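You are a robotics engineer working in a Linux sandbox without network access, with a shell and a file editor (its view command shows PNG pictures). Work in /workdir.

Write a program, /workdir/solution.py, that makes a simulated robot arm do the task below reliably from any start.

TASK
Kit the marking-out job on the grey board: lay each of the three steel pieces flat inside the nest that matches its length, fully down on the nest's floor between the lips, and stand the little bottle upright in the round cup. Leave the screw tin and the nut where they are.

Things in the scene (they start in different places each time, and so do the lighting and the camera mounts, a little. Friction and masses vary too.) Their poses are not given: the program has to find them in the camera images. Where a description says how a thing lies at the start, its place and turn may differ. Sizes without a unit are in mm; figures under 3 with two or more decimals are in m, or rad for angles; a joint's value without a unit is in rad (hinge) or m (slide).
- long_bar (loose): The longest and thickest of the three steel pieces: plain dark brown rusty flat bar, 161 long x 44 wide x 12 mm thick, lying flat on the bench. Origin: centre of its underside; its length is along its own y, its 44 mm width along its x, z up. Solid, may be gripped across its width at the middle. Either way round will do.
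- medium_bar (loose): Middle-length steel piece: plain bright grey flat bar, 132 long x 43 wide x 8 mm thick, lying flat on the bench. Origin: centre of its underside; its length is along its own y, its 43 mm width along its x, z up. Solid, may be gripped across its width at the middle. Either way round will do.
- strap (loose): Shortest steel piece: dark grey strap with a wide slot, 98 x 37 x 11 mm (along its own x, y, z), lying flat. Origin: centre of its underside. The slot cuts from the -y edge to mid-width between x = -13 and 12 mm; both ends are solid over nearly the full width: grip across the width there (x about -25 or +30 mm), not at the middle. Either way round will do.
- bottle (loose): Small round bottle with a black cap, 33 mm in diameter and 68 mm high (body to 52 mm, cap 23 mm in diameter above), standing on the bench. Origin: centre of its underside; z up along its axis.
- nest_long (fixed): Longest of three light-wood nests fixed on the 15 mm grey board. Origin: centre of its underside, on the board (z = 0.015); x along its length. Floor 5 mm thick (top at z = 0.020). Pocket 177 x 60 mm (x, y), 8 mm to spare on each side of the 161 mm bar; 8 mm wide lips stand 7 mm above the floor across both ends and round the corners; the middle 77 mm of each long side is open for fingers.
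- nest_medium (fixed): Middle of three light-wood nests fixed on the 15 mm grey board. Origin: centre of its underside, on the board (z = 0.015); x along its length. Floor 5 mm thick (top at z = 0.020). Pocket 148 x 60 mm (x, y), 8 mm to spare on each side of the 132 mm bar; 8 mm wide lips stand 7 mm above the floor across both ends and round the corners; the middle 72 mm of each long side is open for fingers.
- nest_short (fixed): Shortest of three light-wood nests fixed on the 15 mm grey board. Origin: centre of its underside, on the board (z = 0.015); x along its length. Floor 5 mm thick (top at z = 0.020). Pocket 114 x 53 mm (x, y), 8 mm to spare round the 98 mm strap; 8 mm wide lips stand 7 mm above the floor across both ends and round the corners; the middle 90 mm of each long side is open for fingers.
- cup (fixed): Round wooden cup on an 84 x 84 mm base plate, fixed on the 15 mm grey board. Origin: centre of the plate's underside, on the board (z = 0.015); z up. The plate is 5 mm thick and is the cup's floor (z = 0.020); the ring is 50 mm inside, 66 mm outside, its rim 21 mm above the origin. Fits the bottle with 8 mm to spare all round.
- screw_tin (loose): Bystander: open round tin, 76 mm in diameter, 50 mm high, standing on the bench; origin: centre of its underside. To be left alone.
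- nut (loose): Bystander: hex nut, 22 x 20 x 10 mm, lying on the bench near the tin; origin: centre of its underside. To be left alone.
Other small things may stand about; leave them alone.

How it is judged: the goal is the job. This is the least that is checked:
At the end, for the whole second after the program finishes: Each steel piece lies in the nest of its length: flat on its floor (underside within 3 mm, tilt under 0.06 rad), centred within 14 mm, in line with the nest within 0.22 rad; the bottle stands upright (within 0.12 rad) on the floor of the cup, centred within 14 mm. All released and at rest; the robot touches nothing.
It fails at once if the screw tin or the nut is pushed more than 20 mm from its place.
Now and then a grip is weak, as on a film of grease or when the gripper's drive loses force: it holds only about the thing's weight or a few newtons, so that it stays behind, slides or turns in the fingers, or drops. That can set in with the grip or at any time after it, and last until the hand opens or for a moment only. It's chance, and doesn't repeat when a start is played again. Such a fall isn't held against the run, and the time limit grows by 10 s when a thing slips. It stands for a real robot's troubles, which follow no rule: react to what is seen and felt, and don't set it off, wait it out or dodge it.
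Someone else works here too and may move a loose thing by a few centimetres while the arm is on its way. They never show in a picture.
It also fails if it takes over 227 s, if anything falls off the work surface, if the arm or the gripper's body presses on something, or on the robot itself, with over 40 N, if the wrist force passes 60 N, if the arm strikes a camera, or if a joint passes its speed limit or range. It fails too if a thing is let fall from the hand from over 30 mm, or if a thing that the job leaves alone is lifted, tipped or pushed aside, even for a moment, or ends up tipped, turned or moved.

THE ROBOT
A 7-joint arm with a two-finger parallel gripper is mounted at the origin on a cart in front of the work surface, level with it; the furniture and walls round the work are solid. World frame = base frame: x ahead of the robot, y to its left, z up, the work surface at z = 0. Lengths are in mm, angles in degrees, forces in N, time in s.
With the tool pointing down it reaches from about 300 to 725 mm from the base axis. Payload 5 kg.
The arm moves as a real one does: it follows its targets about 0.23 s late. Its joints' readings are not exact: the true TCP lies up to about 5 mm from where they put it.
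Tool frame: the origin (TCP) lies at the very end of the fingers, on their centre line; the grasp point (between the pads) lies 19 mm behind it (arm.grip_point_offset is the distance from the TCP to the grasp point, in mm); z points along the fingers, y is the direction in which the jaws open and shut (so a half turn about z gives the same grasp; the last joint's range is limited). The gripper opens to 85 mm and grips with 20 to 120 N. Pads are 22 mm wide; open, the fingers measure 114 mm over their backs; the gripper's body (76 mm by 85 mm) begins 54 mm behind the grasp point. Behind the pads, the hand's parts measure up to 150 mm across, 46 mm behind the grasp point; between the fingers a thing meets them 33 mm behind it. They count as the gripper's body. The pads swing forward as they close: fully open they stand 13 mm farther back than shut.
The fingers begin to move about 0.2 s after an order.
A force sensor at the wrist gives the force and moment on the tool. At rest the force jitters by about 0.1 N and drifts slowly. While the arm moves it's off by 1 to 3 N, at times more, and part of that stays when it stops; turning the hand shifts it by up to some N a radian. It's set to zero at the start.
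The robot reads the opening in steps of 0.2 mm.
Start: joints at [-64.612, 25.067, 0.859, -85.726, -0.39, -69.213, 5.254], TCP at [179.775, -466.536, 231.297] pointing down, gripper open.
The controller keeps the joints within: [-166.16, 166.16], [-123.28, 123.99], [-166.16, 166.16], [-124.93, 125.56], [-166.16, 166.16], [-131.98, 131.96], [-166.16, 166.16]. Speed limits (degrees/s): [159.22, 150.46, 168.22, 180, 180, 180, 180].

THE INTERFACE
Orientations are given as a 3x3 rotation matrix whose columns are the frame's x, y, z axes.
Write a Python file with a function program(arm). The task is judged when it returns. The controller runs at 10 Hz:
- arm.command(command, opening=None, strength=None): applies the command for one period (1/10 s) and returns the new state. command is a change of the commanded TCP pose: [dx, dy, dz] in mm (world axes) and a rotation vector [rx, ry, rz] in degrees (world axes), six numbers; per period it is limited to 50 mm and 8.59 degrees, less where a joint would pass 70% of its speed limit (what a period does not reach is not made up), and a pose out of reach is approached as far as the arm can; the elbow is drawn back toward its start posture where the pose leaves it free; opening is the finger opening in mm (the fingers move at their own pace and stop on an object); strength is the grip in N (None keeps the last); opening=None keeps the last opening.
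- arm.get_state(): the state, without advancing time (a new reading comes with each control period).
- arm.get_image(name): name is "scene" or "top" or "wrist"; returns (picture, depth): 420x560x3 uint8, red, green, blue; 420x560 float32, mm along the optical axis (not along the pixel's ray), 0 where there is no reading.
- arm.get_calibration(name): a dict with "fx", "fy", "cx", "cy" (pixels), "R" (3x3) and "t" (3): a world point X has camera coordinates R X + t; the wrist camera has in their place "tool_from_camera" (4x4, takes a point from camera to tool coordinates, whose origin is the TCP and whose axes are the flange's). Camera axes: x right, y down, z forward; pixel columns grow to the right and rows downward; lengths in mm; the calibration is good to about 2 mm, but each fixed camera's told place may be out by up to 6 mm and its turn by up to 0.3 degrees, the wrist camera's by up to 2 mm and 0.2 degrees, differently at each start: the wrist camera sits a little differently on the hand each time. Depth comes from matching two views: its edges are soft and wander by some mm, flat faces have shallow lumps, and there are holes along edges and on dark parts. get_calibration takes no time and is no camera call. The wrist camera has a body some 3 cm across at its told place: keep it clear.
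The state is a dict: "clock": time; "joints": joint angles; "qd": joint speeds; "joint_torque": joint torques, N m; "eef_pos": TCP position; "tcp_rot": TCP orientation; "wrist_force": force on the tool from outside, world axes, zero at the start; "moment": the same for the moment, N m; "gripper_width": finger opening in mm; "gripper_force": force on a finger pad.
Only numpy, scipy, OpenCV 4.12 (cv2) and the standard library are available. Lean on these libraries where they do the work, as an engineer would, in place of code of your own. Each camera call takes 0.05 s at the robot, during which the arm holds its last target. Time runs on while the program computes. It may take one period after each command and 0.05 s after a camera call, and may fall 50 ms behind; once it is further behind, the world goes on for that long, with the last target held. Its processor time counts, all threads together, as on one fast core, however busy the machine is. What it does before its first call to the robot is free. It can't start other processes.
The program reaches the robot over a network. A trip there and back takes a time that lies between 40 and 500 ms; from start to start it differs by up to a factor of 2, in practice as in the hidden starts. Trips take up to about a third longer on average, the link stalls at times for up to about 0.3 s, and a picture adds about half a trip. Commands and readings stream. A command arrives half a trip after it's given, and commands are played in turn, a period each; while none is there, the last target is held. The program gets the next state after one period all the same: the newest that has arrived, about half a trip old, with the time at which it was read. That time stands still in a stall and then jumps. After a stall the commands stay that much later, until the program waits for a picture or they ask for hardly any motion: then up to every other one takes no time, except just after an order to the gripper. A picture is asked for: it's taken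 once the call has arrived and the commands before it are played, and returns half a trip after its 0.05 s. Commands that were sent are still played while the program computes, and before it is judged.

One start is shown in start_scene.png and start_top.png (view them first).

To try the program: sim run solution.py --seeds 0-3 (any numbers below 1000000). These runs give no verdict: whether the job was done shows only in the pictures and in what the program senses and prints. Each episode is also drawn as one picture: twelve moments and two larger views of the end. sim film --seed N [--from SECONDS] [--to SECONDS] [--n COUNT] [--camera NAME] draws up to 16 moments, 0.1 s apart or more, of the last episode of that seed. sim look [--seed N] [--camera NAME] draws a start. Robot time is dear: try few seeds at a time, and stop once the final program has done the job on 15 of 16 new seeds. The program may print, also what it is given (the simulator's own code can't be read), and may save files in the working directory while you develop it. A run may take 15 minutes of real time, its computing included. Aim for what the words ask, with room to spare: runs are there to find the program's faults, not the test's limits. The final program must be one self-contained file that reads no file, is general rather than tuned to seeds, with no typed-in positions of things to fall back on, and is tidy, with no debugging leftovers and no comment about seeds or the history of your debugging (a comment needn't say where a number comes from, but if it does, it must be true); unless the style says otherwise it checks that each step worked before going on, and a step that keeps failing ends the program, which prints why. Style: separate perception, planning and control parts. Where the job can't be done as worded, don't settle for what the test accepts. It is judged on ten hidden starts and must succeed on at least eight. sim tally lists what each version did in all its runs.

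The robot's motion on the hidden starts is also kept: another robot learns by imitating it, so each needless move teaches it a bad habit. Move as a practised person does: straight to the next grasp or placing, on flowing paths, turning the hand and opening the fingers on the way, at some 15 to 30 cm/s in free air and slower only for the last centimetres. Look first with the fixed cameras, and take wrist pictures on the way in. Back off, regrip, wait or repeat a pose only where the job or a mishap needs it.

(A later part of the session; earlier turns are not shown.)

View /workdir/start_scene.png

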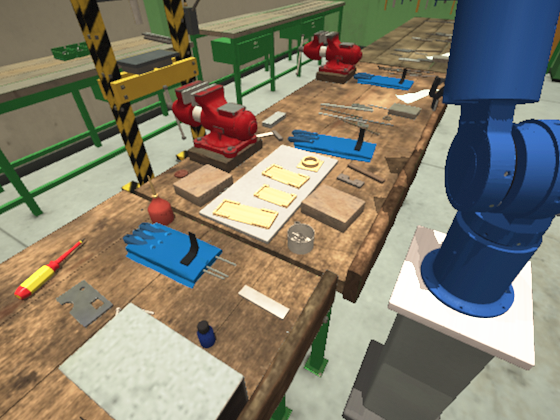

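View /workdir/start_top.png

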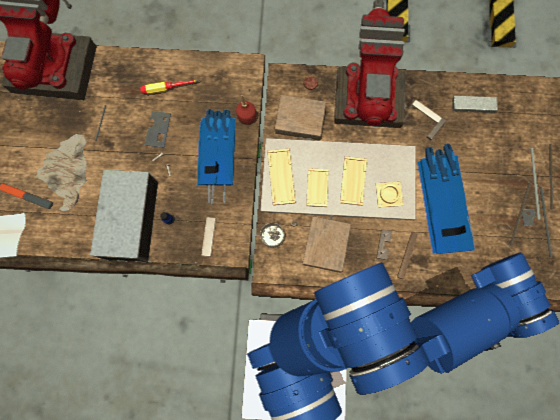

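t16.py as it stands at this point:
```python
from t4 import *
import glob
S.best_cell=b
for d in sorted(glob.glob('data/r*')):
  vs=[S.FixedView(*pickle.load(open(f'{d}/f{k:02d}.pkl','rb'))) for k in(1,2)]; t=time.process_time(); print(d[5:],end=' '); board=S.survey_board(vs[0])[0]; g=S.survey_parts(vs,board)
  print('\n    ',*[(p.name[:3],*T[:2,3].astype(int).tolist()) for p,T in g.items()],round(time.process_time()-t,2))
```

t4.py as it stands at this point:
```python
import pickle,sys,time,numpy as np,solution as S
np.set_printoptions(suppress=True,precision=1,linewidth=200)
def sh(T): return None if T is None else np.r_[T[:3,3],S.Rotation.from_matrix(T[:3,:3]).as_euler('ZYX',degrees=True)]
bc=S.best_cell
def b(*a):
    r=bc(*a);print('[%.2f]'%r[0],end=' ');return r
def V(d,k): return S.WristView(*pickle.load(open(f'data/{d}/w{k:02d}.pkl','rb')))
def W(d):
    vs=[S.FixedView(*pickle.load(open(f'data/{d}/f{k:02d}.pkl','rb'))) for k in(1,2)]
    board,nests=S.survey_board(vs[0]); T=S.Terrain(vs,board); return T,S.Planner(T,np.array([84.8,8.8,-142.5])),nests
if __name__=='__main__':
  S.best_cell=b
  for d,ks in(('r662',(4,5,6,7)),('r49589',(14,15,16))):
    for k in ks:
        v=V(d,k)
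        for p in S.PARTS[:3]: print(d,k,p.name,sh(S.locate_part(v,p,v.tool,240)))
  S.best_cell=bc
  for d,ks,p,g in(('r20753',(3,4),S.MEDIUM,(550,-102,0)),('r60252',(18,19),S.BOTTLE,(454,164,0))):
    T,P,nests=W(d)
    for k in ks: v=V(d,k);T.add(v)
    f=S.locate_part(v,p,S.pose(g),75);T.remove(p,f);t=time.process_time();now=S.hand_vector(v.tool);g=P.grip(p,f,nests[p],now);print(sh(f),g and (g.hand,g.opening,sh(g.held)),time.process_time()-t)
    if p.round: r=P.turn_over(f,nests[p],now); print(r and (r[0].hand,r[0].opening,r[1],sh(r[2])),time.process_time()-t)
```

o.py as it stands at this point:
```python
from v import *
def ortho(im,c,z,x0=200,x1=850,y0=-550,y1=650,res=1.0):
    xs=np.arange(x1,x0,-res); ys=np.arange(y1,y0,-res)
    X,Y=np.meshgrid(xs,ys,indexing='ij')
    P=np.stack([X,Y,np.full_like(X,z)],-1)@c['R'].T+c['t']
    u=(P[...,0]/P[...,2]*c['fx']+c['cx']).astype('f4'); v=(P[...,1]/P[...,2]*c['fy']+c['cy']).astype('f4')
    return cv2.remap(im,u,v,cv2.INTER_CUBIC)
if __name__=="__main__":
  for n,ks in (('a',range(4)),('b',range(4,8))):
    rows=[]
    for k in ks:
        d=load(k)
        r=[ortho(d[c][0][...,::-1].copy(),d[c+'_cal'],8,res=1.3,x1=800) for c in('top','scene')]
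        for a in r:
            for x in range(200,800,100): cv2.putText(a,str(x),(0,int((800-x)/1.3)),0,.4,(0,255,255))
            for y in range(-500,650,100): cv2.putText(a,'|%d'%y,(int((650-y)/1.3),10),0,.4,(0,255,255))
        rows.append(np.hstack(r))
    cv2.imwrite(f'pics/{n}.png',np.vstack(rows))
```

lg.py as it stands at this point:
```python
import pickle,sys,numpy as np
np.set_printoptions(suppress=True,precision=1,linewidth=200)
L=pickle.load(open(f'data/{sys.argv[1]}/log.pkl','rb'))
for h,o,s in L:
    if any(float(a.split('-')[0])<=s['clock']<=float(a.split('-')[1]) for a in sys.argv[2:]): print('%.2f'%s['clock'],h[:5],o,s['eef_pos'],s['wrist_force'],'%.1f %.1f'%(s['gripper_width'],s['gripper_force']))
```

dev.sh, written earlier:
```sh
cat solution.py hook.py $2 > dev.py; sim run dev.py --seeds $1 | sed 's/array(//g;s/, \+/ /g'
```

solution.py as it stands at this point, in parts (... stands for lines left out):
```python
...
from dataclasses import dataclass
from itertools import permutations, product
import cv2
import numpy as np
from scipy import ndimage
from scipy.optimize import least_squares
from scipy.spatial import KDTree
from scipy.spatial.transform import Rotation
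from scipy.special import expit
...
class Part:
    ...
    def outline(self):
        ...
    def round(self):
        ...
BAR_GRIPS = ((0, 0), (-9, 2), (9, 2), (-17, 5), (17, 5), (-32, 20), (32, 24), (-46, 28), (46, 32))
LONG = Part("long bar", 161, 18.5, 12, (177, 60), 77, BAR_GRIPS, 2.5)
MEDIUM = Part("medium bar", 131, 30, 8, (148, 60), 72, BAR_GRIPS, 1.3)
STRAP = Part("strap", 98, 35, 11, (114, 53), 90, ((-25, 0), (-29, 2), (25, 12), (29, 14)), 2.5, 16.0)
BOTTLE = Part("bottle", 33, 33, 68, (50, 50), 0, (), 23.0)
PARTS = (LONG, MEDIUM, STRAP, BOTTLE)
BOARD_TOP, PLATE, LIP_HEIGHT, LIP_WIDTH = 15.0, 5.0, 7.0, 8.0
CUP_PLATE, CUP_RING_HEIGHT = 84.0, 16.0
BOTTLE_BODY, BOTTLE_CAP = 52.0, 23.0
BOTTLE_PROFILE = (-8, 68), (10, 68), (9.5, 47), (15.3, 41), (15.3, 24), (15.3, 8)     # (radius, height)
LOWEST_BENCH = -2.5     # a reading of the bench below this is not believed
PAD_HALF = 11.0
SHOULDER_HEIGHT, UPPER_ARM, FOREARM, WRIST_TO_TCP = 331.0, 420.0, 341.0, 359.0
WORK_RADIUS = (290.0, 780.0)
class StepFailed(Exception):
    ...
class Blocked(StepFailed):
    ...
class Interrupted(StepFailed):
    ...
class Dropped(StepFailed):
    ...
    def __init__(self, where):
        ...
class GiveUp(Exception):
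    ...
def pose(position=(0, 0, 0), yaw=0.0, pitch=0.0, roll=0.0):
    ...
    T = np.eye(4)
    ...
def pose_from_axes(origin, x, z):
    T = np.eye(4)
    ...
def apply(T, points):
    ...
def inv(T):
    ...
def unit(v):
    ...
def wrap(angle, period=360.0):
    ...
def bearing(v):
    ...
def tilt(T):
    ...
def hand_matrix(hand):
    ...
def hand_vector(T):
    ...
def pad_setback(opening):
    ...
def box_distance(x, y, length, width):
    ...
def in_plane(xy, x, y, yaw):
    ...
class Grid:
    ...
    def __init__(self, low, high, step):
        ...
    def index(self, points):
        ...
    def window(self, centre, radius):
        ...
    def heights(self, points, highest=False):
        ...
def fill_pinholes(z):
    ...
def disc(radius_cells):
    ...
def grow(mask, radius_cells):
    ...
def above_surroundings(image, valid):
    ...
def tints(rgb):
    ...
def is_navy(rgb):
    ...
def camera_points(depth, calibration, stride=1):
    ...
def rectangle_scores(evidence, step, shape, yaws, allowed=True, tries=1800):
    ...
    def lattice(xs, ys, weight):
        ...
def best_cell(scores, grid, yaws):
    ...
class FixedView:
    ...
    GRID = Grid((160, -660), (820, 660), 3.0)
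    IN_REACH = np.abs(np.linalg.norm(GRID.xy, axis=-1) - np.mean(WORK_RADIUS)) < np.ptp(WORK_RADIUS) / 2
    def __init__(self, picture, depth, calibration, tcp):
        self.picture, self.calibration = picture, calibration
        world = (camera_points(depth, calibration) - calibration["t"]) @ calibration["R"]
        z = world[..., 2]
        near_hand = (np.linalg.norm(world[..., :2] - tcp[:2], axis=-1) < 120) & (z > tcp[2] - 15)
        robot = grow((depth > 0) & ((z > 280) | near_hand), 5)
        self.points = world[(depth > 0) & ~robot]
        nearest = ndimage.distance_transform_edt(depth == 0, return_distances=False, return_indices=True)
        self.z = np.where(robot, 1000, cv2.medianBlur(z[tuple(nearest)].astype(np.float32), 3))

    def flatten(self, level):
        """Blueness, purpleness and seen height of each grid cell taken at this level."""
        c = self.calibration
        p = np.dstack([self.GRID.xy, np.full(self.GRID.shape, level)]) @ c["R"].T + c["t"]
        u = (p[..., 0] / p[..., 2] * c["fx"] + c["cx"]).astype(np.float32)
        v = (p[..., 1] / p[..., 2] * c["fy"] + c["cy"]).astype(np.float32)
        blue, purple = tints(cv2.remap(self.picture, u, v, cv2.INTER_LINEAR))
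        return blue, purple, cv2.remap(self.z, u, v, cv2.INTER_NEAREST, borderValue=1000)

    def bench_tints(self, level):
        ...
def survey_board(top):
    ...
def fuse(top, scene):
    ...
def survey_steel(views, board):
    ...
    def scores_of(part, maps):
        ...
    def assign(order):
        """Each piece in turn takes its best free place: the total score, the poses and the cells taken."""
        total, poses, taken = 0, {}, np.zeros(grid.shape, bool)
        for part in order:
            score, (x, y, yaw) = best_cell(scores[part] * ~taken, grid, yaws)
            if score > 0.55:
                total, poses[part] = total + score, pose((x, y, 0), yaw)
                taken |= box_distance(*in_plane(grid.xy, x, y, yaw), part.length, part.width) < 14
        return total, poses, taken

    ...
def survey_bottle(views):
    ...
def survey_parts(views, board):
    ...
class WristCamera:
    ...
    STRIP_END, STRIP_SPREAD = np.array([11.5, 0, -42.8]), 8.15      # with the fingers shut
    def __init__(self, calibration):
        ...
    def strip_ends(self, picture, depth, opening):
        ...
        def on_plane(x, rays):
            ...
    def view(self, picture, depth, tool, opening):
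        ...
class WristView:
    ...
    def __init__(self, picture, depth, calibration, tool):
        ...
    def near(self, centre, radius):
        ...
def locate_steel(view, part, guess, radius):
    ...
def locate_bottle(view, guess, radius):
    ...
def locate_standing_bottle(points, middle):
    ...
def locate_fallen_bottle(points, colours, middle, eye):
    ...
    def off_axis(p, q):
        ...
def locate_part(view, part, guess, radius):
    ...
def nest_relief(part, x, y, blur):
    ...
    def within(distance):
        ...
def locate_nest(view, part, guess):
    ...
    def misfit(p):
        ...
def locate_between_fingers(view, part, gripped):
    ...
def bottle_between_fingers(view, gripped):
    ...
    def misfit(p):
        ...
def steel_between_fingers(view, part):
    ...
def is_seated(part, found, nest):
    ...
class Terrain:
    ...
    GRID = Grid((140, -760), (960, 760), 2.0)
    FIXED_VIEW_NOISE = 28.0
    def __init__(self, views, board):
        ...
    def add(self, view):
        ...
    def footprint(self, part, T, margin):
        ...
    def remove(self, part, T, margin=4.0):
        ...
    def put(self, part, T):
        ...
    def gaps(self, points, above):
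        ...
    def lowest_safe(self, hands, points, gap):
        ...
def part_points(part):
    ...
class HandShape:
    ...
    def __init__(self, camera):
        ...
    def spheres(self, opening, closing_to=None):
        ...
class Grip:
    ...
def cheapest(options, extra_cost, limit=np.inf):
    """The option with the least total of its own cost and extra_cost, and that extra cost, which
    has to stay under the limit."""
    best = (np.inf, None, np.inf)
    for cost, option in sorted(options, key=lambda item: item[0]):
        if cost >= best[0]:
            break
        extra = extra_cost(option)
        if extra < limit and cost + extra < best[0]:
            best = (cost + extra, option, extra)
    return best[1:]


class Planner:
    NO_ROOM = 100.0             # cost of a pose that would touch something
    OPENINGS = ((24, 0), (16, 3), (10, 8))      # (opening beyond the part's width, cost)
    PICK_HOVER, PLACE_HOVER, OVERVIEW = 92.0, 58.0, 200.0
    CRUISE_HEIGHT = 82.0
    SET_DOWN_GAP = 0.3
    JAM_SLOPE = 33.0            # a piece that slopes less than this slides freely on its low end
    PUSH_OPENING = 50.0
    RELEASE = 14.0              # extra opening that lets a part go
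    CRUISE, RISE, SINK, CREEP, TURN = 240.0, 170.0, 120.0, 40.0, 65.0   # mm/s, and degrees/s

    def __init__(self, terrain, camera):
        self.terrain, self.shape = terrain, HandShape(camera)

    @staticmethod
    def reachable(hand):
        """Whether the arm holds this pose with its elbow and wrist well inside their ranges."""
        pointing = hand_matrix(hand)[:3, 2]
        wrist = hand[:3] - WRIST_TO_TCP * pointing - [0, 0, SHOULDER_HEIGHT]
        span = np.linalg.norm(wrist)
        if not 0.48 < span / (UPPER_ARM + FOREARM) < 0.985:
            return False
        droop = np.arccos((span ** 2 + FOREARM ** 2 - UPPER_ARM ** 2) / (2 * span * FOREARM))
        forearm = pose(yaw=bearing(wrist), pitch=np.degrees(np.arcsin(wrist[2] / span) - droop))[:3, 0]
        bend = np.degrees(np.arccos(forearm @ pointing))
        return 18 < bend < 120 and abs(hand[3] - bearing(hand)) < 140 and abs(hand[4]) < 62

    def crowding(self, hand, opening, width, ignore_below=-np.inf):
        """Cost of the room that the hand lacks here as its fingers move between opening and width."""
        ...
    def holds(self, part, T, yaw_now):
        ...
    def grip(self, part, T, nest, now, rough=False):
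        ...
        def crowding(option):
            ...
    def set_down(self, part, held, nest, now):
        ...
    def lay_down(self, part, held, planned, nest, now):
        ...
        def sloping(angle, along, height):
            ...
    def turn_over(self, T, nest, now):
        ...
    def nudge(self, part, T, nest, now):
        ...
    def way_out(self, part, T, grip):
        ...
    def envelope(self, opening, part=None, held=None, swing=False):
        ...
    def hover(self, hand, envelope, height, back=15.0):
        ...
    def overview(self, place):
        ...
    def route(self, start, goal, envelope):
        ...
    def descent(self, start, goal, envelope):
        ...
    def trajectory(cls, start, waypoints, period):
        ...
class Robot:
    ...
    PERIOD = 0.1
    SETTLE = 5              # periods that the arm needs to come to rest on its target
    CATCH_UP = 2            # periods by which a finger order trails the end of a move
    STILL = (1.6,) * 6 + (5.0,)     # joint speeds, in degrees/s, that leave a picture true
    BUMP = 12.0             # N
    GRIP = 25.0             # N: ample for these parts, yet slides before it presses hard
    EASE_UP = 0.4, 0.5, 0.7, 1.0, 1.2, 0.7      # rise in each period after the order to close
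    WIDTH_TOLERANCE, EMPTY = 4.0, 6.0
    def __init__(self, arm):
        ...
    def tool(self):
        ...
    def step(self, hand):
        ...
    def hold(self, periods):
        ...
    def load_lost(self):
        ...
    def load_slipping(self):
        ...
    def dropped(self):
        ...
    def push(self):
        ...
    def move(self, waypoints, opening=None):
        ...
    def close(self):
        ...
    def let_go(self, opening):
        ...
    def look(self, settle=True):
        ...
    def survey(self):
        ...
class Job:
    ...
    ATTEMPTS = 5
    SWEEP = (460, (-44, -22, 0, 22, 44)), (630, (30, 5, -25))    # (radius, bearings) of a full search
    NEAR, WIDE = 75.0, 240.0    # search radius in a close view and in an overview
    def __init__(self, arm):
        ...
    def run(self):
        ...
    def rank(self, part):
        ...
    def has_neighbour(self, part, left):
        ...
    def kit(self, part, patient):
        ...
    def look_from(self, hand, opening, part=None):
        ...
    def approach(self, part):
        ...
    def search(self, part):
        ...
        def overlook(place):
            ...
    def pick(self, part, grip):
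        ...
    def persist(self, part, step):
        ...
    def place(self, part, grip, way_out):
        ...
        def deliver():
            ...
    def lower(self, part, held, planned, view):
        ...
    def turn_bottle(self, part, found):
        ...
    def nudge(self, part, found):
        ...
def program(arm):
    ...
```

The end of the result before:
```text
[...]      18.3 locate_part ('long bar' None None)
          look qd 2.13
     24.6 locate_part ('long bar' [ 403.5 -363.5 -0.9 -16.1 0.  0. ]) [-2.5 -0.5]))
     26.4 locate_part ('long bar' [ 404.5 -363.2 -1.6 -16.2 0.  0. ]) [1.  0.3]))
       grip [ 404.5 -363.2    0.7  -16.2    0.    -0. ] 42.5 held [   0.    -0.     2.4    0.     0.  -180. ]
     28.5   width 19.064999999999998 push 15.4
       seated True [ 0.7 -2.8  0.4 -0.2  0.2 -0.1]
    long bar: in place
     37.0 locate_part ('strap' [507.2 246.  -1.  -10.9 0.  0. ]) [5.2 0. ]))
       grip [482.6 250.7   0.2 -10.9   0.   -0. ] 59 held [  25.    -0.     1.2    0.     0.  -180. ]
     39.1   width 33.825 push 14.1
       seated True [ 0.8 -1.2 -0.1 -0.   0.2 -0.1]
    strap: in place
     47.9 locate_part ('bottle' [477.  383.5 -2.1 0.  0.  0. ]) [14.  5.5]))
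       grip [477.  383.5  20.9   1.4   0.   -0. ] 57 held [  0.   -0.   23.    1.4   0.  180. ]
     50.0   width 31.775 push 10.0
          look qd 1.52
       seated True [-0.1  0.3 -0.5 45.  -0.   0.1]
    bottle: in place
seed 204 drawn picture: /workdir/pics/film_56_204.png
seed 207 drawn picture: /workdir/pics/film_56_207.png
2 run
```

```bash
cd /workdir && python t16.py | grep -A1 "r9434\|r21117\|r86 \|r9719\|r9295\|r27456"; python - <<'E'
from t4 import *
import cv2
from o import ortho
rows=[]
for k in (1,2):
    a=pickle.load(open(f'data/r9434/f{k:02d}.pkl','rb')); rows.append(ortho(a[0][...,::-1].copy(),a[2],9,160,820,-660,660,1.5))
cv2.imwrite('pics/a.png',np.vstack(rows))
E
```

View /workdir/pics/a.png

```text
r21117 [1.76] [1.72] [1.71] [1.79] [1.35] [1.52] [1.52] [1.35] [0.96] [0.63] 
     ('med', 409, -330) ('str', 499, 231) ('lon', 403, -240) ('bot', 511, 309) 0.49
r27456 [1.78] [1.69] [1.79] [1.76] [1.26] [1.18] [1.18] [1.26] [1.35] [0.62] 
     ('med', 466, 375) ('str', 406, -222) ('lon', 472, 231) ('bot', 421, -333) 0.44
--
r86 [1.77] [1.76] [1.76] [1.81] [1.38] [1.34] [1.34] [1.38] [1.47] [0.60] 
     ('med', 406, -366) ('str', 409, -213) ('lon', 433, 246) ('bot', 433, 324) 0.54
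r9295 [1.74] [1.76] [1.79] [1.81] [1.10] [1.55] [1.55] [1.10] [1.35] [0.60] 
     ('med', 373, -231) ('str', 481, 357) ('lon', 391, -303) ('bot', 502, 255) 0.52
r9434 [1.72] [1.77] [1.71] [1.81] [1.07] [1.57] [1.57] [1.07] [0.60] [0.65] 
     ('med', 367, -216) ('str', 502, 246) ('lon', 454, 141) ('bot', 463, 378) 1.62
r9719 [1.66] [1.71] [1.73] [1.79] [1.29] [1.55] [1.55] [1.29] [1.48] [0.62] 
     ('med', 391, -372) ('str', 481, 303) ('lon', 451, 225) ('bot', 361, -204) 0.48
```

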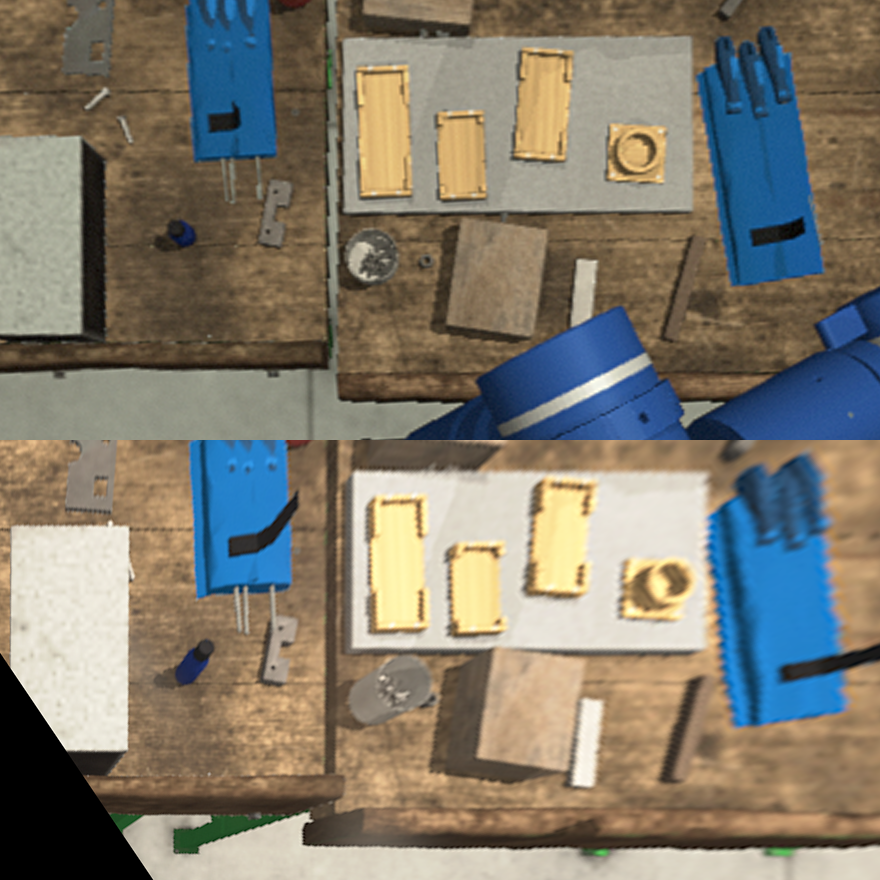

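```bash
cd /workdir && cat > t18.py <<'E'
from t4 import *
from solution import *
rows=[]
for d in ('r9434','r21117'):
  vs=[S.FixedView(*pickle.load(open(f'data/{d}/f{k:02d}.pkl','rb'))) for k in(1,2)]; board=S.survey_board(vs[0])[0]
  for view in vs:
    blue, purple, z = view.bench_tints(9.0)
    bench = (z > -18) & ~grow(z>26,2) & ~grow(board, 2) & (blue < 0.55)
    f=lambda x:cv2.resize((x.clip(0,255).astype('u1'))[::-1,::-1][50:200,220:420],None,fx=2,fy=2,interpolation=0)
    b,p,h=(above_surroundings(i/s,bench) for i,s in((blue,.06),(purple,.045),(z,8)))
    r=np.clip(np.minimum(b+p+np.clip(h,-1,1)-1.3,4.3-b),-1,1)
    rows.append(np.hstack([f(h*60+128),f(b*60+128),f(p*60+128),f(np.where(bench,r,-.3)*127+128)]))
cv2.imwrite('pics/a.png',np.vstack(rows))
E
python t18.py
```

View /workdir/pics/a.png

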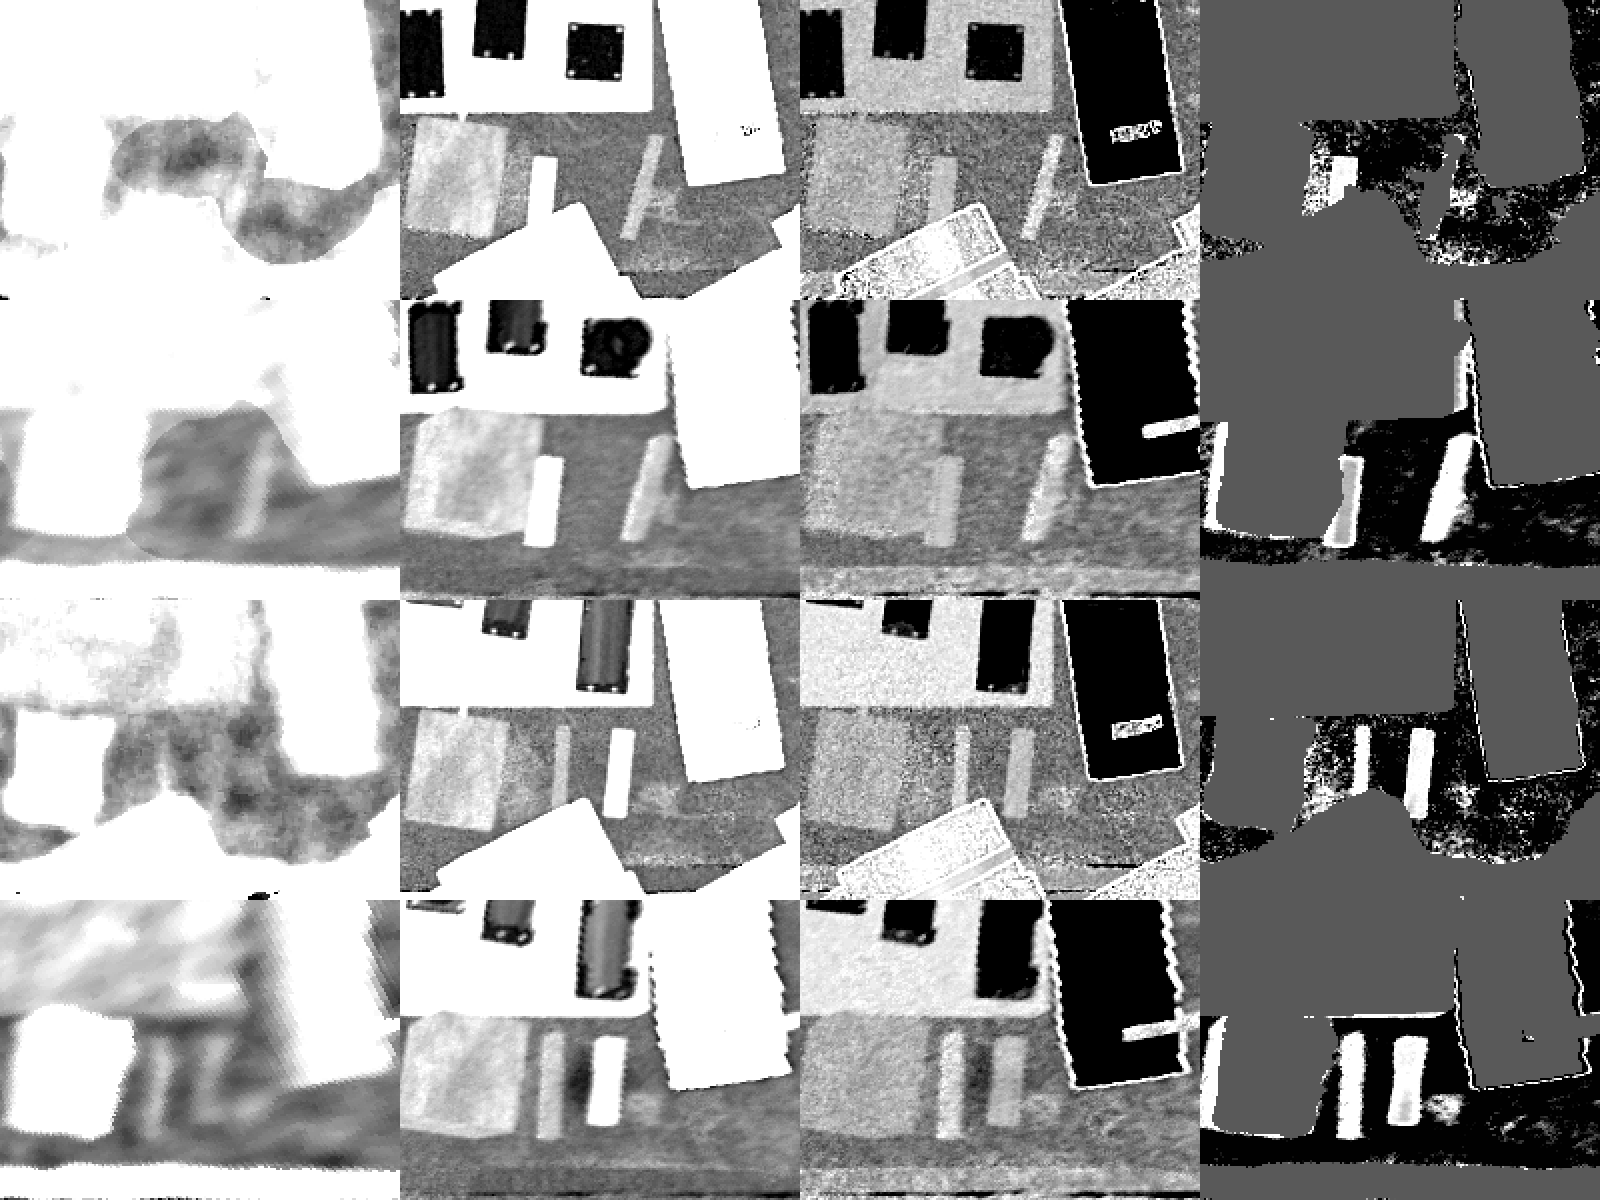

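```bash
cd /workdir && cat > e13.py <<'E'
exec(open('ed.py').read())
rep('''        z = world[..., 2]
        near_hand''','''        z = world[..., 2]
        z -= self.bench_plane(world, depth > 0)
        near_hand''')
rep('''    def flatten(self, level):''','''    @staticmethod
    def bench_plane(world, seen):
        """The height at which this camera's depth puts the bare bench, under each of its points."""
        terms = np.dstack([np.ones(seen.shape), world[..., :2] / 500])
        near = seen & (np.abs(world[..., 2]) < 30) & (np.abs(world - [500, 0, 0]).max(-1) < 600)
        A, z = terms[near][::20], world[near][::20, 2]
        return terms @ least_squares(lambda p: A @ p - z, [np.percentile(z, 35), 0, 0],
                                     loss="cauchy", f_scale=2).x

    def flatten(self, level):''')
rep("            if score > 0.55:","            if score > 0.7:")
save()
E
python e13.py; python - <<'E'
from t4 import *
import glob
ls=S.least_squares
def f(*a,**k):
    r=ls(*a,**k); print(r.x,end=' '); return r
S.least_squares=f
for d in sorted(glob.glob('data/r*')):
    print(d,end=' '); [S.FixedView(*pickle.load(open(f'{d}/f{k:02d}.pkl','rb'))) for k in(1,2)]; print()
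E
python t16.py
```

```text
data/r20753 [3.7 1.9 0.5] [-1.2  0.1 -0.6] 
data/r21117 [ 4.1  1.  -1.9] [-3.8  1.2 -0.8] 
data/r27456 [-0.8 -1.8 -5.4] [-4.6  1.1 -0.7] 
data/r27517 [-1.7 -1.8 -2.7] [ 2.5  1.7 -2.7] 
data/r32042 [1.1 0.6 1.8] [-1.3  1.6 -2.3] 
data/r41009 [ 3.5 -2.9  1.1] [-4.6  1.6 -0.2] 
data/r46556 [-6.2  0.2 -2.6] [-3.9  0.5 -3.3] 
data/r48632 [ 7.5 -2.7 -2.5] [ 7.9  0.4 -2.3] 
data/r49300 [ 5.8  0.  -0.1] [-5.6  1.6  0.5] 
data/r49473 [ 1.1 -1.1 -1.1] [ 3.3 -1.   0.3] 
data/r49589 [ 1.4 -0.6 -1.4] [ 1.5  0.1 -2.8] 
data/r60252 [-2.  -1.5 -1. ] [ 4.7 -0.2 -2. ] 
data/r662 [ 4.   1.6 -2.2] [ 3.8  1.9 -1.2] 
data/r6844 [ 5.5 -2.3 -1.4] [ 0.3  0.2 -3.4] 
data/r70693 [-4.4  1.2 -0.6] [ 2.  -0.4  0.9] 
data/r79343 [0.  1.3 1.6] [ 7.   0.1 -1.8] 
data/r86 [ 3.1 -1.5 -3.5] [ 6.8 -1.  -3. ] 
data/r9295 [ 8.9 -0.3 -2.4] [ 2.4  1.3 -3.2] 
data/r9434 [17.8 -1.6 -2. ] [ 5.5  1.8 -3.5] 
data/r9719 [ 3.8 -0.  -0.4] [ 3.   1.1 -1.5] 
r20753 [1.75] [1.75] [1.78] [1.88] [1.39] [1.37] [1.37] [1.39] [1.43] [0.48] 
     ('med', 388, -255) ('str', 499, 294) ('lon', 478, 399) ('bot', 358, -390) 2.08
r21117 [1.76] [1.72] [1.71] [1.79] [1.34] [1.51] [1.51] [1.34] [0.97] [0.63] 
     ('med', 409, -330) ('str', 499, 231) ('lon', 403, -240) ('bot', 511, 309) 0.56
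r27456 [1.78] [1.69] [1.79] [1.76] [1.24] [1.29] [1.29] [1.24] [1.33] [0.62] 
     ('med', 466, 375) ('str', 406, -222) ('lon', 472, 231) ('bot', 421, -333) 0.51
r27517 [1.77] [1.72] [1.76] [1.78] [1.67] [1.24] [1.27] [0.90] [1.35] [0.40] 
     ('med', 487, 420) ('str', 367, -381) ('lon', 475, 231) ('bot', 316, -291) 1.89
r32042 [1.75] [1.74] [1.79] [1.78] [1.48] [1.56] [1.56] [1.48] [0.97] [0.41] 
     ('med', 463, 417) ('str', 451, 297) ('lon', 373, -231) ('bot', 310, -291) 0.63
r41009 [1.82] [1.73] [1.74] [1.85] [1.74] [1.29] [1.33] [0.89] [1.31] [0.60] 
     ('med', 454, 276) ('str', 388, -210) ('lon', 385, -348) ('bot', 394, 441) 0.56
r46556 [1.73] [1.76] [1.78] [1.84] [1.28] [1.61] [1.61] [1.28] [1.21] [0.56] 
     ('med', 406, -306) ('str', 439, 228) ('lon', 382, -366) ('bot', 418, 312) 1.31
r48632 [1.77] [1.75] [1.77] [1.88] [1.19] [1.39] [1.39] [1.19] [1.10] [0.40] 
     ('med', 394, -360) ('str', 436, 285) ('lon', 433, 408) ('bot', 349, -279) 0.44
r49300 [1.75] [1.76] [1.76] [1.83] [1.28] [1.63] [1.63] [1.28] [1.00] [0.55] 
     ('med', 367, -321) ('str', 457, 288) ('lon', 394, -231) ('bot', 367, 210) 0.52
r49473 [1.72] [1.69] [1.74] [1.76] [1.62] [1.40] [1.40] [1.62] [1.01] [0.63] 
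     ('med', 487, 216) ('str', 388, -387) ('lon', 376, -258) ('bot', 487, 408) 0.55
r49589 [1.70] [1.80] [1.77] [1.79] [1.41] [1.62] [1.62] [1.41] [1.06] [0.58] 
     ('med', 388, -354) ('str', 394, 228) ('lon', 400, -240) ('bot', 388, 399) 1.59
r60252 [1.77] [1.75] [1.84] [1.72] [1.47] [1.44] [1.44] [1.47] [1.33] [0.55] 
     ('med', 361, -345) ('str', 415, -216) ('lon', 451, 348) ('bot', 382, 270) 0.54
r662 [1.75] [1.78] [1.77] [1.78] [1.56] [0.89] [1.23] [0.78] [1.15] [0.52] 
     ('med', 400, -312) ('str', 424, -201) ('lon', 475, 375) ('bot', 466, 225) 2.11
r6844 [1.80] [1.76] [1.73] [1.89] [1.32] [1.54] [1.54] [1.32] [1.27] [0.63] 
     ('med', 391, -342) ('str', 484, 324) ('lon', 448, 453) ('bot', 412, -270) 0.44
r70693 [1.77] [1.71] [1.77] [1.79] [1.35] [1.45] [1.45] [1.35] [0.96] [0.61] 
     ('med', 376, -327) ('str', 481, 384) ('lon', 382, -192) ('bot', 517, 300) 0.48
r79343 [1.63] [1.67] [1.74] [1.84] [1.32] [0.98] [1.13] [0.70] [1.22] [0.57] 
     ('med', 376, -363) ('str', 379, -192) ('lon', 457, 279) ('bot', 406, 363) 0.51
r86 [1.77] [1.76] [1.76] [1.81] [1.38] [1.41] [1.41] [1.38] [1.49] [0.60] 
     ('med', 406, -366) ('str', 409, -213) ('lon', 433, 246) ('bot', 433, 324) 1.14
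r9295 [1.74] [1.76] [1.79] [1.81] [1.13] [1.55] [1.55] [1.13] [1.43] [0.60] 
     ('med', 373, -231) ('str', 481, 357) ('lon', 391, -303) ('bot', 502, 255) 0.46
r9434 [1.72] [1.77] [1.71] [1.81] [1.12] [1.63] [1.63] [1.12] [1.26] [0.65] 
     ('med', 367, -216) ('str', 502, 246) ('lon', 388, -366) ('bot', 463, 378) 0.58
r9719 [1.66] [1.71] [1.73] [1.79] [1.30] [1.55] [1.55] [1.30] [1.48] [0.62] 
     ('med', 391, -372) ('str', 481, 303) ('lon', 451, 225) ('bot', 361, -204) 1.13
```

```bash
cd /workdir && python -m pyflakes solution.py; awk 'length>110' solution.py; md5sum solution.py; sim run solution.py --seeds 300-303 | tee f1.txt
```

```text
b95ba858226d5b104469d715a675e45b  solution.py
seed 300: ran (48.61 s, 0.93 s of it while the program computed)
  peaks (forces smoothed over 0.04 s; joint_speed as a share of its limit): {'wrist_N': 33.21, 'joint_speed': 0.26}; upsets: ['long_bar was moved 15 mm at 2.4 s']
  printed:
    long bar: in place
    strap: in place
    medium bar: in place
    bottle: in place
seed 301: ran (52.73 s, 1.1 s of it while the program computed)
  peaks (forces smoothed over 0.04 s; joint_speed as a share of its limit): {'wrist_N': 29.34, 'joint_speed': 0.21}; upsets: ['long_bar was moved 23 mm at 2.9 s']
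  printed:
    long bar: in place
    strap: in place
    medium bar: in place
    bottle: in place
seed 302: ran (50.57 s, 1.12 s of it while the program computed)
  peaks (forces smoothed over 0.04 s; joint_speed as a share of its limit): {'wrist_N': 10.52, 'joint_speed': 0.27}; upsets: ['long_bar was moved 35 mm at 2.8 s']
  printed:
    medium bar: in place
    long bar: in place
    strap: it could not be seen to lie right in its nest
    strap: in place
    bottle: in place
seed 303: ran (51.68 s, 1.02 s of it while the program computed)
  peaks (forces smoothed over 0.04 s; joint_speed as a share of its limit): {'wrist_N': 15.68, 'joint_speed': 0.23}
  printed:
    strap: in place
    medium bar: in place
    long bar: in place
    bottle: in place
seed 300 drawn, picture: /workdir/pics/film_60_300.png
seed 301 drawn, picture: /workdir/pics/film_60_301.png
seed 302 drawn, picture: /workdir/pics/film_60_302.png
seed 303 drawn, picture: /workdir/pics/film_60_303.png
4 run
```

```bash
cd /workdir && sim film --seed 302 --from 29 --to 40 --n 12 --camera wrist && cp $(ls -t pics/part_*_302.png | head -1) pics/a.png; sim run solution.py --seeds 304-307 | tee f2.txt
```

View /workdir/pics/a.png

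```text
picture: /workdir/pics/part_3_302.png
seed 304: ran (50.78 s, 1.08 s of it while the program computed)
  peaks (forces smoothed over 0.04 s; joint_speed as a share of its limit): {'wrist_N': 16.63, 'joint_speed': 0.25}
  printed:
    medium bar: in place
    long bar: in place
    strap: in place
    bottle: in place
seed 305: ran (47.58 s, 1.35 s of it while the program computed)
  peaks (forces smoothed over 0.04 s; joint_speed as a share of its limit): {'wrist_N': 14.15, 'joint_speed': 0.26}; upsets: ['long_bar was moved 32 mm at 2.5 s']
  printed:
    long bar: in place
    medium bar: in place
    strap: in place
    bottle: in place
seed 306: ran (53.2 s, 1.19 s of it while the program computed)
  peaks (forces smoothed over 0.04 s; joint_speed as a share of its limit): {'wrist_N': 17.16, 'joint_speed': 0.33}; upsets: ['long_bar was moved 31 mm at 15.5 s']
  printed:
    strap: in place
    medium bar: in place
    long bar: in place
    bottle: in place
seed 307: ran (56.18 s, 1.26 s of it while the program computed)
  peaks (forces smoothed over 0.04 s; joint_speed as a share of its limit): {'wrist_N': 17.07, 'joint_speed': 0.2}
  printed:
    strap: in place
    medium bar: in place
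    long bar: it slipped from the fingers
    long bar: in place
    bottle: in place
seed 304 drawn, picture: /workdir/pics/film_64_304.png
seed 305 drawn, picture: /workdir/pics/film_64_305.png
seed 306 drawn, picture: /workdir/pics/film_64_306.png
seed 307 drawn, picture: /workdir/pics/film_64_307.png
4 run
```

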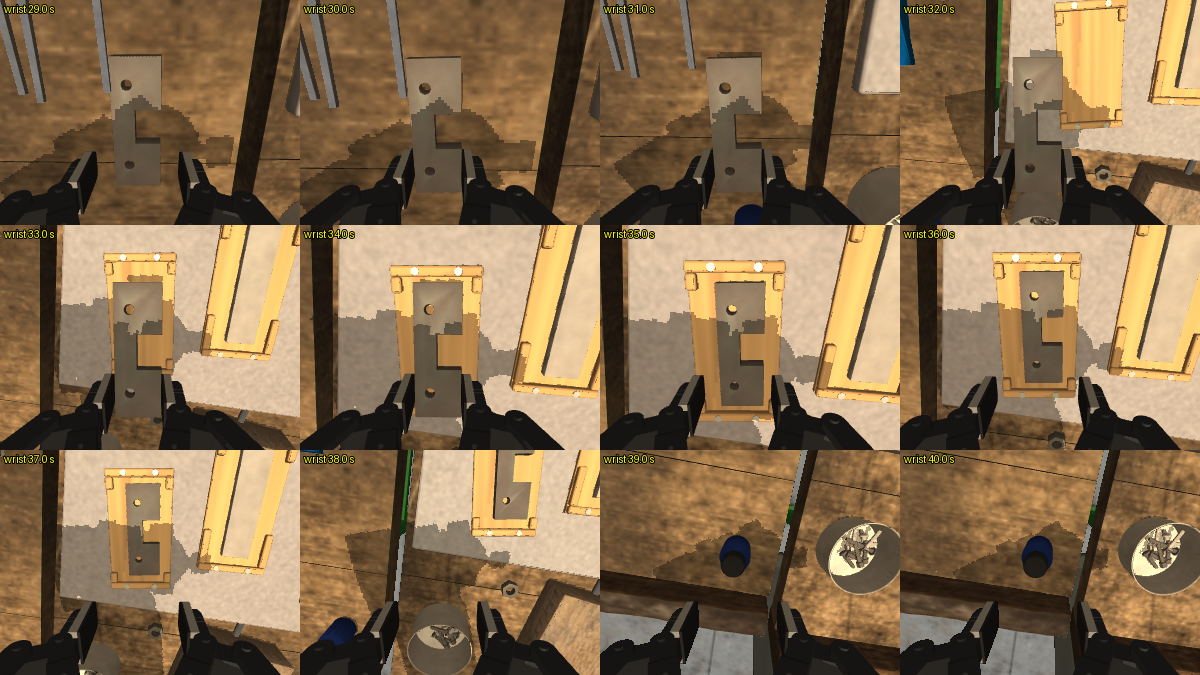

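```bash
cd /workdir && sim film --seed 302 --from 33.2 --to 35.4 --n 12 --camera wrist && cp $(ls -t pics/part_*_302.png | head -1) pics/b.png; sim tally | tail -4; bash dev.sh 302
```

View /workdir/pics/b.png

```text
picture: /workdir/pics/part_4_302.png
version 15, dev.py: 4 runs, on seeds 106-109; peak wrist force 25 N, highest fall 35 mm, largest shift of a thing to be left alone 0 mm
version 16, solution.py: 8 runs, on seeds 200-207; peak wrist force 32 N, highest fall 2 mm, largest shift of a thing to be left alone 0 mm
version 17, dev.py: 2 runs, on seeds 204,207; peak wrist force 19 N, highest fall 0 mm, largest shift of a thing to be left alone 0 mm
version 18, solution.py as it stands: 8 runs, on seeds 300-307; peak wrist force 33 N, highest fall 3 mm, largest shift of a thing to be left alone 0 mm
seed 302: stopped at 46.19 s: the force at the wrist passed 60 N (46.19 s 1.39 s of it while the program computed)
  peaks (forces smoothed over 0.04 s; joint_speed as a share of its limit): {'wrist_N': 60.65 'joint_speed': 0.27}; upsets: ['long_bar was moved 35 mm at 2.8 s']
  printed:
    data/r1794
          look qd 1.75
      5.6 locate_part ('medium bar' [ 382.  -392.4 -1.2 -8.9 0.  0. ]) [-12.  -2.4]))
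       grip [ 382.  -392.4   -0.7   -8.9    0.    -0. ] 54 held [   0.    -0.     0.5    0.     0.  -180. ]
      7.8   width 29.11 push 1.6
     11.3 locate_between_fingers [  2.    0.    1.2   0.   -0.2 180. ]
     11.3 locate_nest ([658.3 -46.4 17.9 4.4 0.  0. ]) [-8.7 -1.4]))
     13.5 locate_between_fingers [  3.    0.    1.5   0.   -0.4 180. ]
       seated True [ 0.4 -0.6  0.2  0.   0.4 -0. ]
    medium bar: in place
     16.5 locate_part ('long bar' [ 351.5 -247.9 -0.8 3.1 0.  0. ]) [-45.5 10.1]))
       grip [ 351.5 -247.9    1.6    3.1    0.    -0. ] 42.5 held [   0.    -0.     2.4    0.     0.  -180. ]
     18.7   width 19.064999999999998 push 2.7
     21.9 locate_between_fingers [  1.4   0.    3.7   0.   -0.3 180. ]
     21.9 locate_nest ([ 645.1 -187.3 17.  1.  0.  0. ]) [-9.9 -1.3]))
     24.0 locate_between_fingers [  1.5   0.    3.1   0.   -0.3 180. ]
       seated True [-0.1 -0.5  1.2 -0.   0.3 -0. ]
    long bar: in place
     27.6 locate_part ('strap' [495.4 250.5 -2.7 0.6 0.  0. ]) [-6.6 -1.5]))
       grip [470.4 250.2  -1.3   0.6   0.   -0. ] 59 held [  25.    -0.     1.2    0.     0.  -180. ]
     29.8   width 33.825 push 20.4
       way out [-10.  -17.3]
     32.8 locate_between_fingers [ 25.    0.    1.3   0.   -0.7 180. ]
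     32.8 locate_nest ([604.  54.2 18.9 9.6 0.  0. ]) [-9.  -2.8]))
     35.3 locate_between_fingers [ 25.6   0.    2.5   0.   -0.3 180. ]
       seated True [ 0.4 -1.1 -0.5  0.1  0.3 -0.1]
    strap: in place
     38.1 locate_part ('bottle' [375.4 225.  -1.3 0.  0.  0. ]) [2.4 6. ]))
       grip [375.4 225.   21.7   9.6   0.   -0. ] 57 held [ -0.   -0.   23.    9.6   0.  180. ]
     40.3   width 31.775 push 2.3
          look qd 1.05
     44.4 locate_between_fingers [  0.   0.  24.   0.   0. 180.]
     44.4 locate_nest ([ 638.2 -315.6 17.1 85.9 0.  0. ]) [-10.8 -3.6]))
seed 302 drawn picture: /workdir/pics/film_65_302.png
1 run
```

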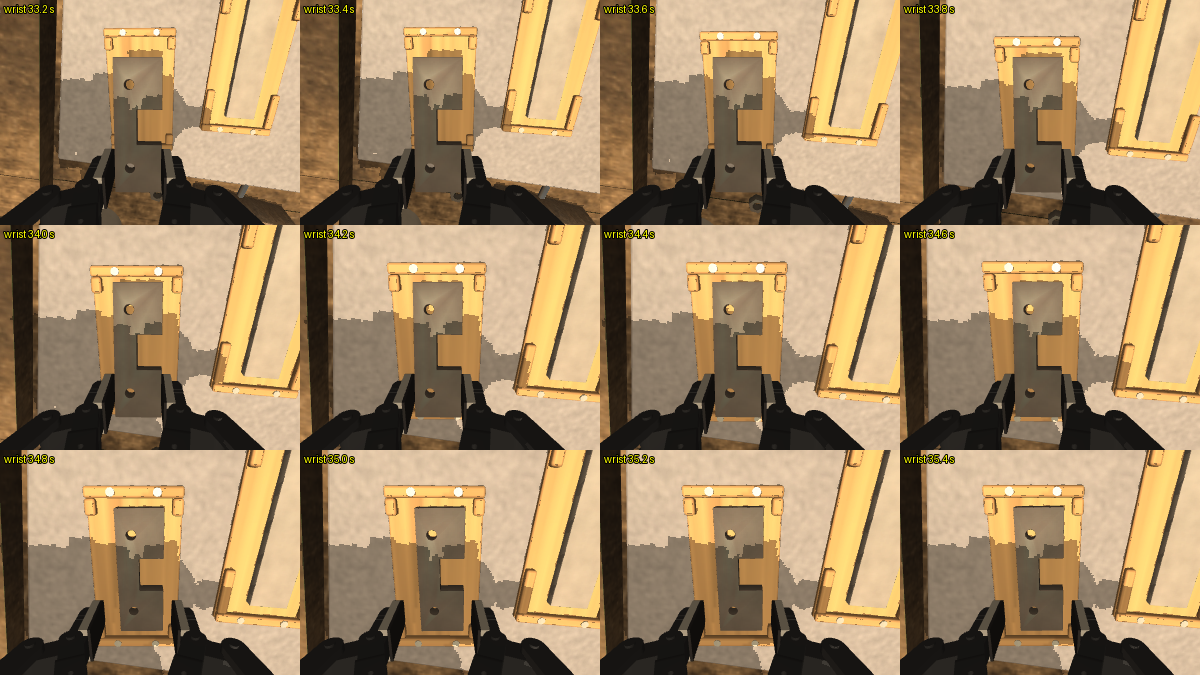

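```bash
cd /workdir && python - <<'E'
from t4 import *
import glob,os
np.set_printoptions(precision=2)
v=V('r1794',11); print(S.hand_vector(v.tool))
n=S.locate_nest(v,S.BOTTLE,S.pose((649,-312,20),85.9)); print(sh(n))
p=S.apply(S.inv(n),v.points); r=np.hypot(p[:,0],p[:,1]); bd=S.box_distance(p[:,0],p[:,1],84,84)
for nm,m in(('floor',r<20),('plate',(r>37)&(bd<-3)),('ring',abs(r-29)<2),('board',(bd>4)&(bd<25)&(abs(p[:,2]+5)<3))): print(nm,m.sum(),np.percentile(p[m,2],[10,50,90]))
# undershoot at each low point
for d in sorted(glob.glob('data/r*'),key=os.path.getmtime)[-9:]:
    L=pickle.load(open(d+'/log.pkl','rb')); o=[]
    for i in range(3,len(L)-8):
        if L[i-1][1]==0 and L[i][1]>0 and L[i][0][2]<60:
            z=np.array([s['eef_pos'][2] for _,_,s in L[i-2:i+6]])-L[i][0][2]; f=max(s['wrist_force'][2] for _,_,s in L[i-2:i+6]); o.append('%.1f/%.0fN'%(z.min(),f))
    print(d,o)
E
python lg.py r1794 42.8-45; sim film --seed 302 --from 44.4 --to 46.2 --n 12 --camera wrist && cp $(ls -t pics/part_*_302.png | head -1) pics/b.png
```

View /workdir/pics/b.png

```text
[ 634.06 -314.1   102.56    6.73    0.08   -0.04]
[ 638.32 -315.59   17.09   85.95    0.      0.  ]
floor 851 [-0.9   0.06  1.31]
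plate 960 [-0.95 -0.07  0.87]
ring 401 [15.09 15.85 16.71]
board 4640 [-6.19 -5.24 -4.29]
data/r79343 ['0.1/-0N', '0.6/-0N', '0.4/-0N']
data/r6844 ['0.6/0N', '0.6/0N', '-4.9/51N', '0.8/0N']
data/r9719 ['-3.1/-0N']
data/r86 ['-2.3/22N']
data/r27456 ['0.3/0N']
data/r9295 ['0.2/0N', '-0.4/1N']
data/r21117 ['0.5/0N', '0.5/0N', '0.2/0N']
data/r9434 ['0.5/0N', '0.7/0N', '0.7/-0N']
data/r1794 ['0.1/0N', '0.3/0N', '0.4/0N']
42.88 [ 593.7 -229.6   99.5    7.1    0. ] 0 [ 546.8 -133.7  106.4] [ 0.3 -0.5 -0.8] 31.8 24.8
42.98 [ 603.8 -250.6   99.9    7.     0. ] 0 [ 556.8 -154.9  107.1] [ 0.2 -0.2  0.4] 31.8 24.8
43.08 [ 613.9 -271.6  100.4    6.9    0. ] 0 [ 566.7 -176.1  107.8] [-1.2  0.2 -0.4] 31.8 24.8
43.17 [ 622.7 -290.1  100.8    6.8    0. ] 0 [ 576.7 -197.2  108.6] [-0.3  0.1 -1.1] 31.8 24.8
43.27 [ 629.  -303.2  101.1    6.7    0. ] 0 [ 586.7 -218.4  109.3] [-0.5  0.1 -0.6] 31.8 24.8
43.38 [ 632.8 -311.1  101.2    6.7    0. ] 0 [ 596.7 -239.5  110.1] [-0.3  1.  -0.9] 31.8 24.8
43.48 [ 634.1 -313.7  101.3    6.6    0. ] 0 [ 606.8 -260.4  110.9] [-0.3  1.  -0.6] 31.8 24.8
43.58 [ 634.1 -313.7  101.3    6.6    0. ] 0 [ 616.1 -279.8  111.2] [ 0.3 -0.4 -1. ] 31.8 24.8
43.67 [ 634.1 -313.7  101.3    6.6    0. ] 0 [ 623.6 -295.9  110.9] [-0.3 -0.8 -1.2] 31.8 24.8
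43.77 [ 634.1 -313.7  101.3    6.6    0. ] 0 [ 628.6 -307.4  110.2] [ 0.4 -0.5 -0.6] 31.8 24.8
43.88 [ 634.1 -313.7  101.3    6.6    0. ] 0 [ 631.3 -314.2  109.7] [-0.3 -0.8 -0.4] 31.8 24.8
43.98 [ 634.1 -313.7  101.3    6.6    0. ] 0 [ 632.4 -316.4  108.5] [-0.3 -0.4 -0.4] 31.8 24.8
picture: /workdir/pics/part_5_302.png
```

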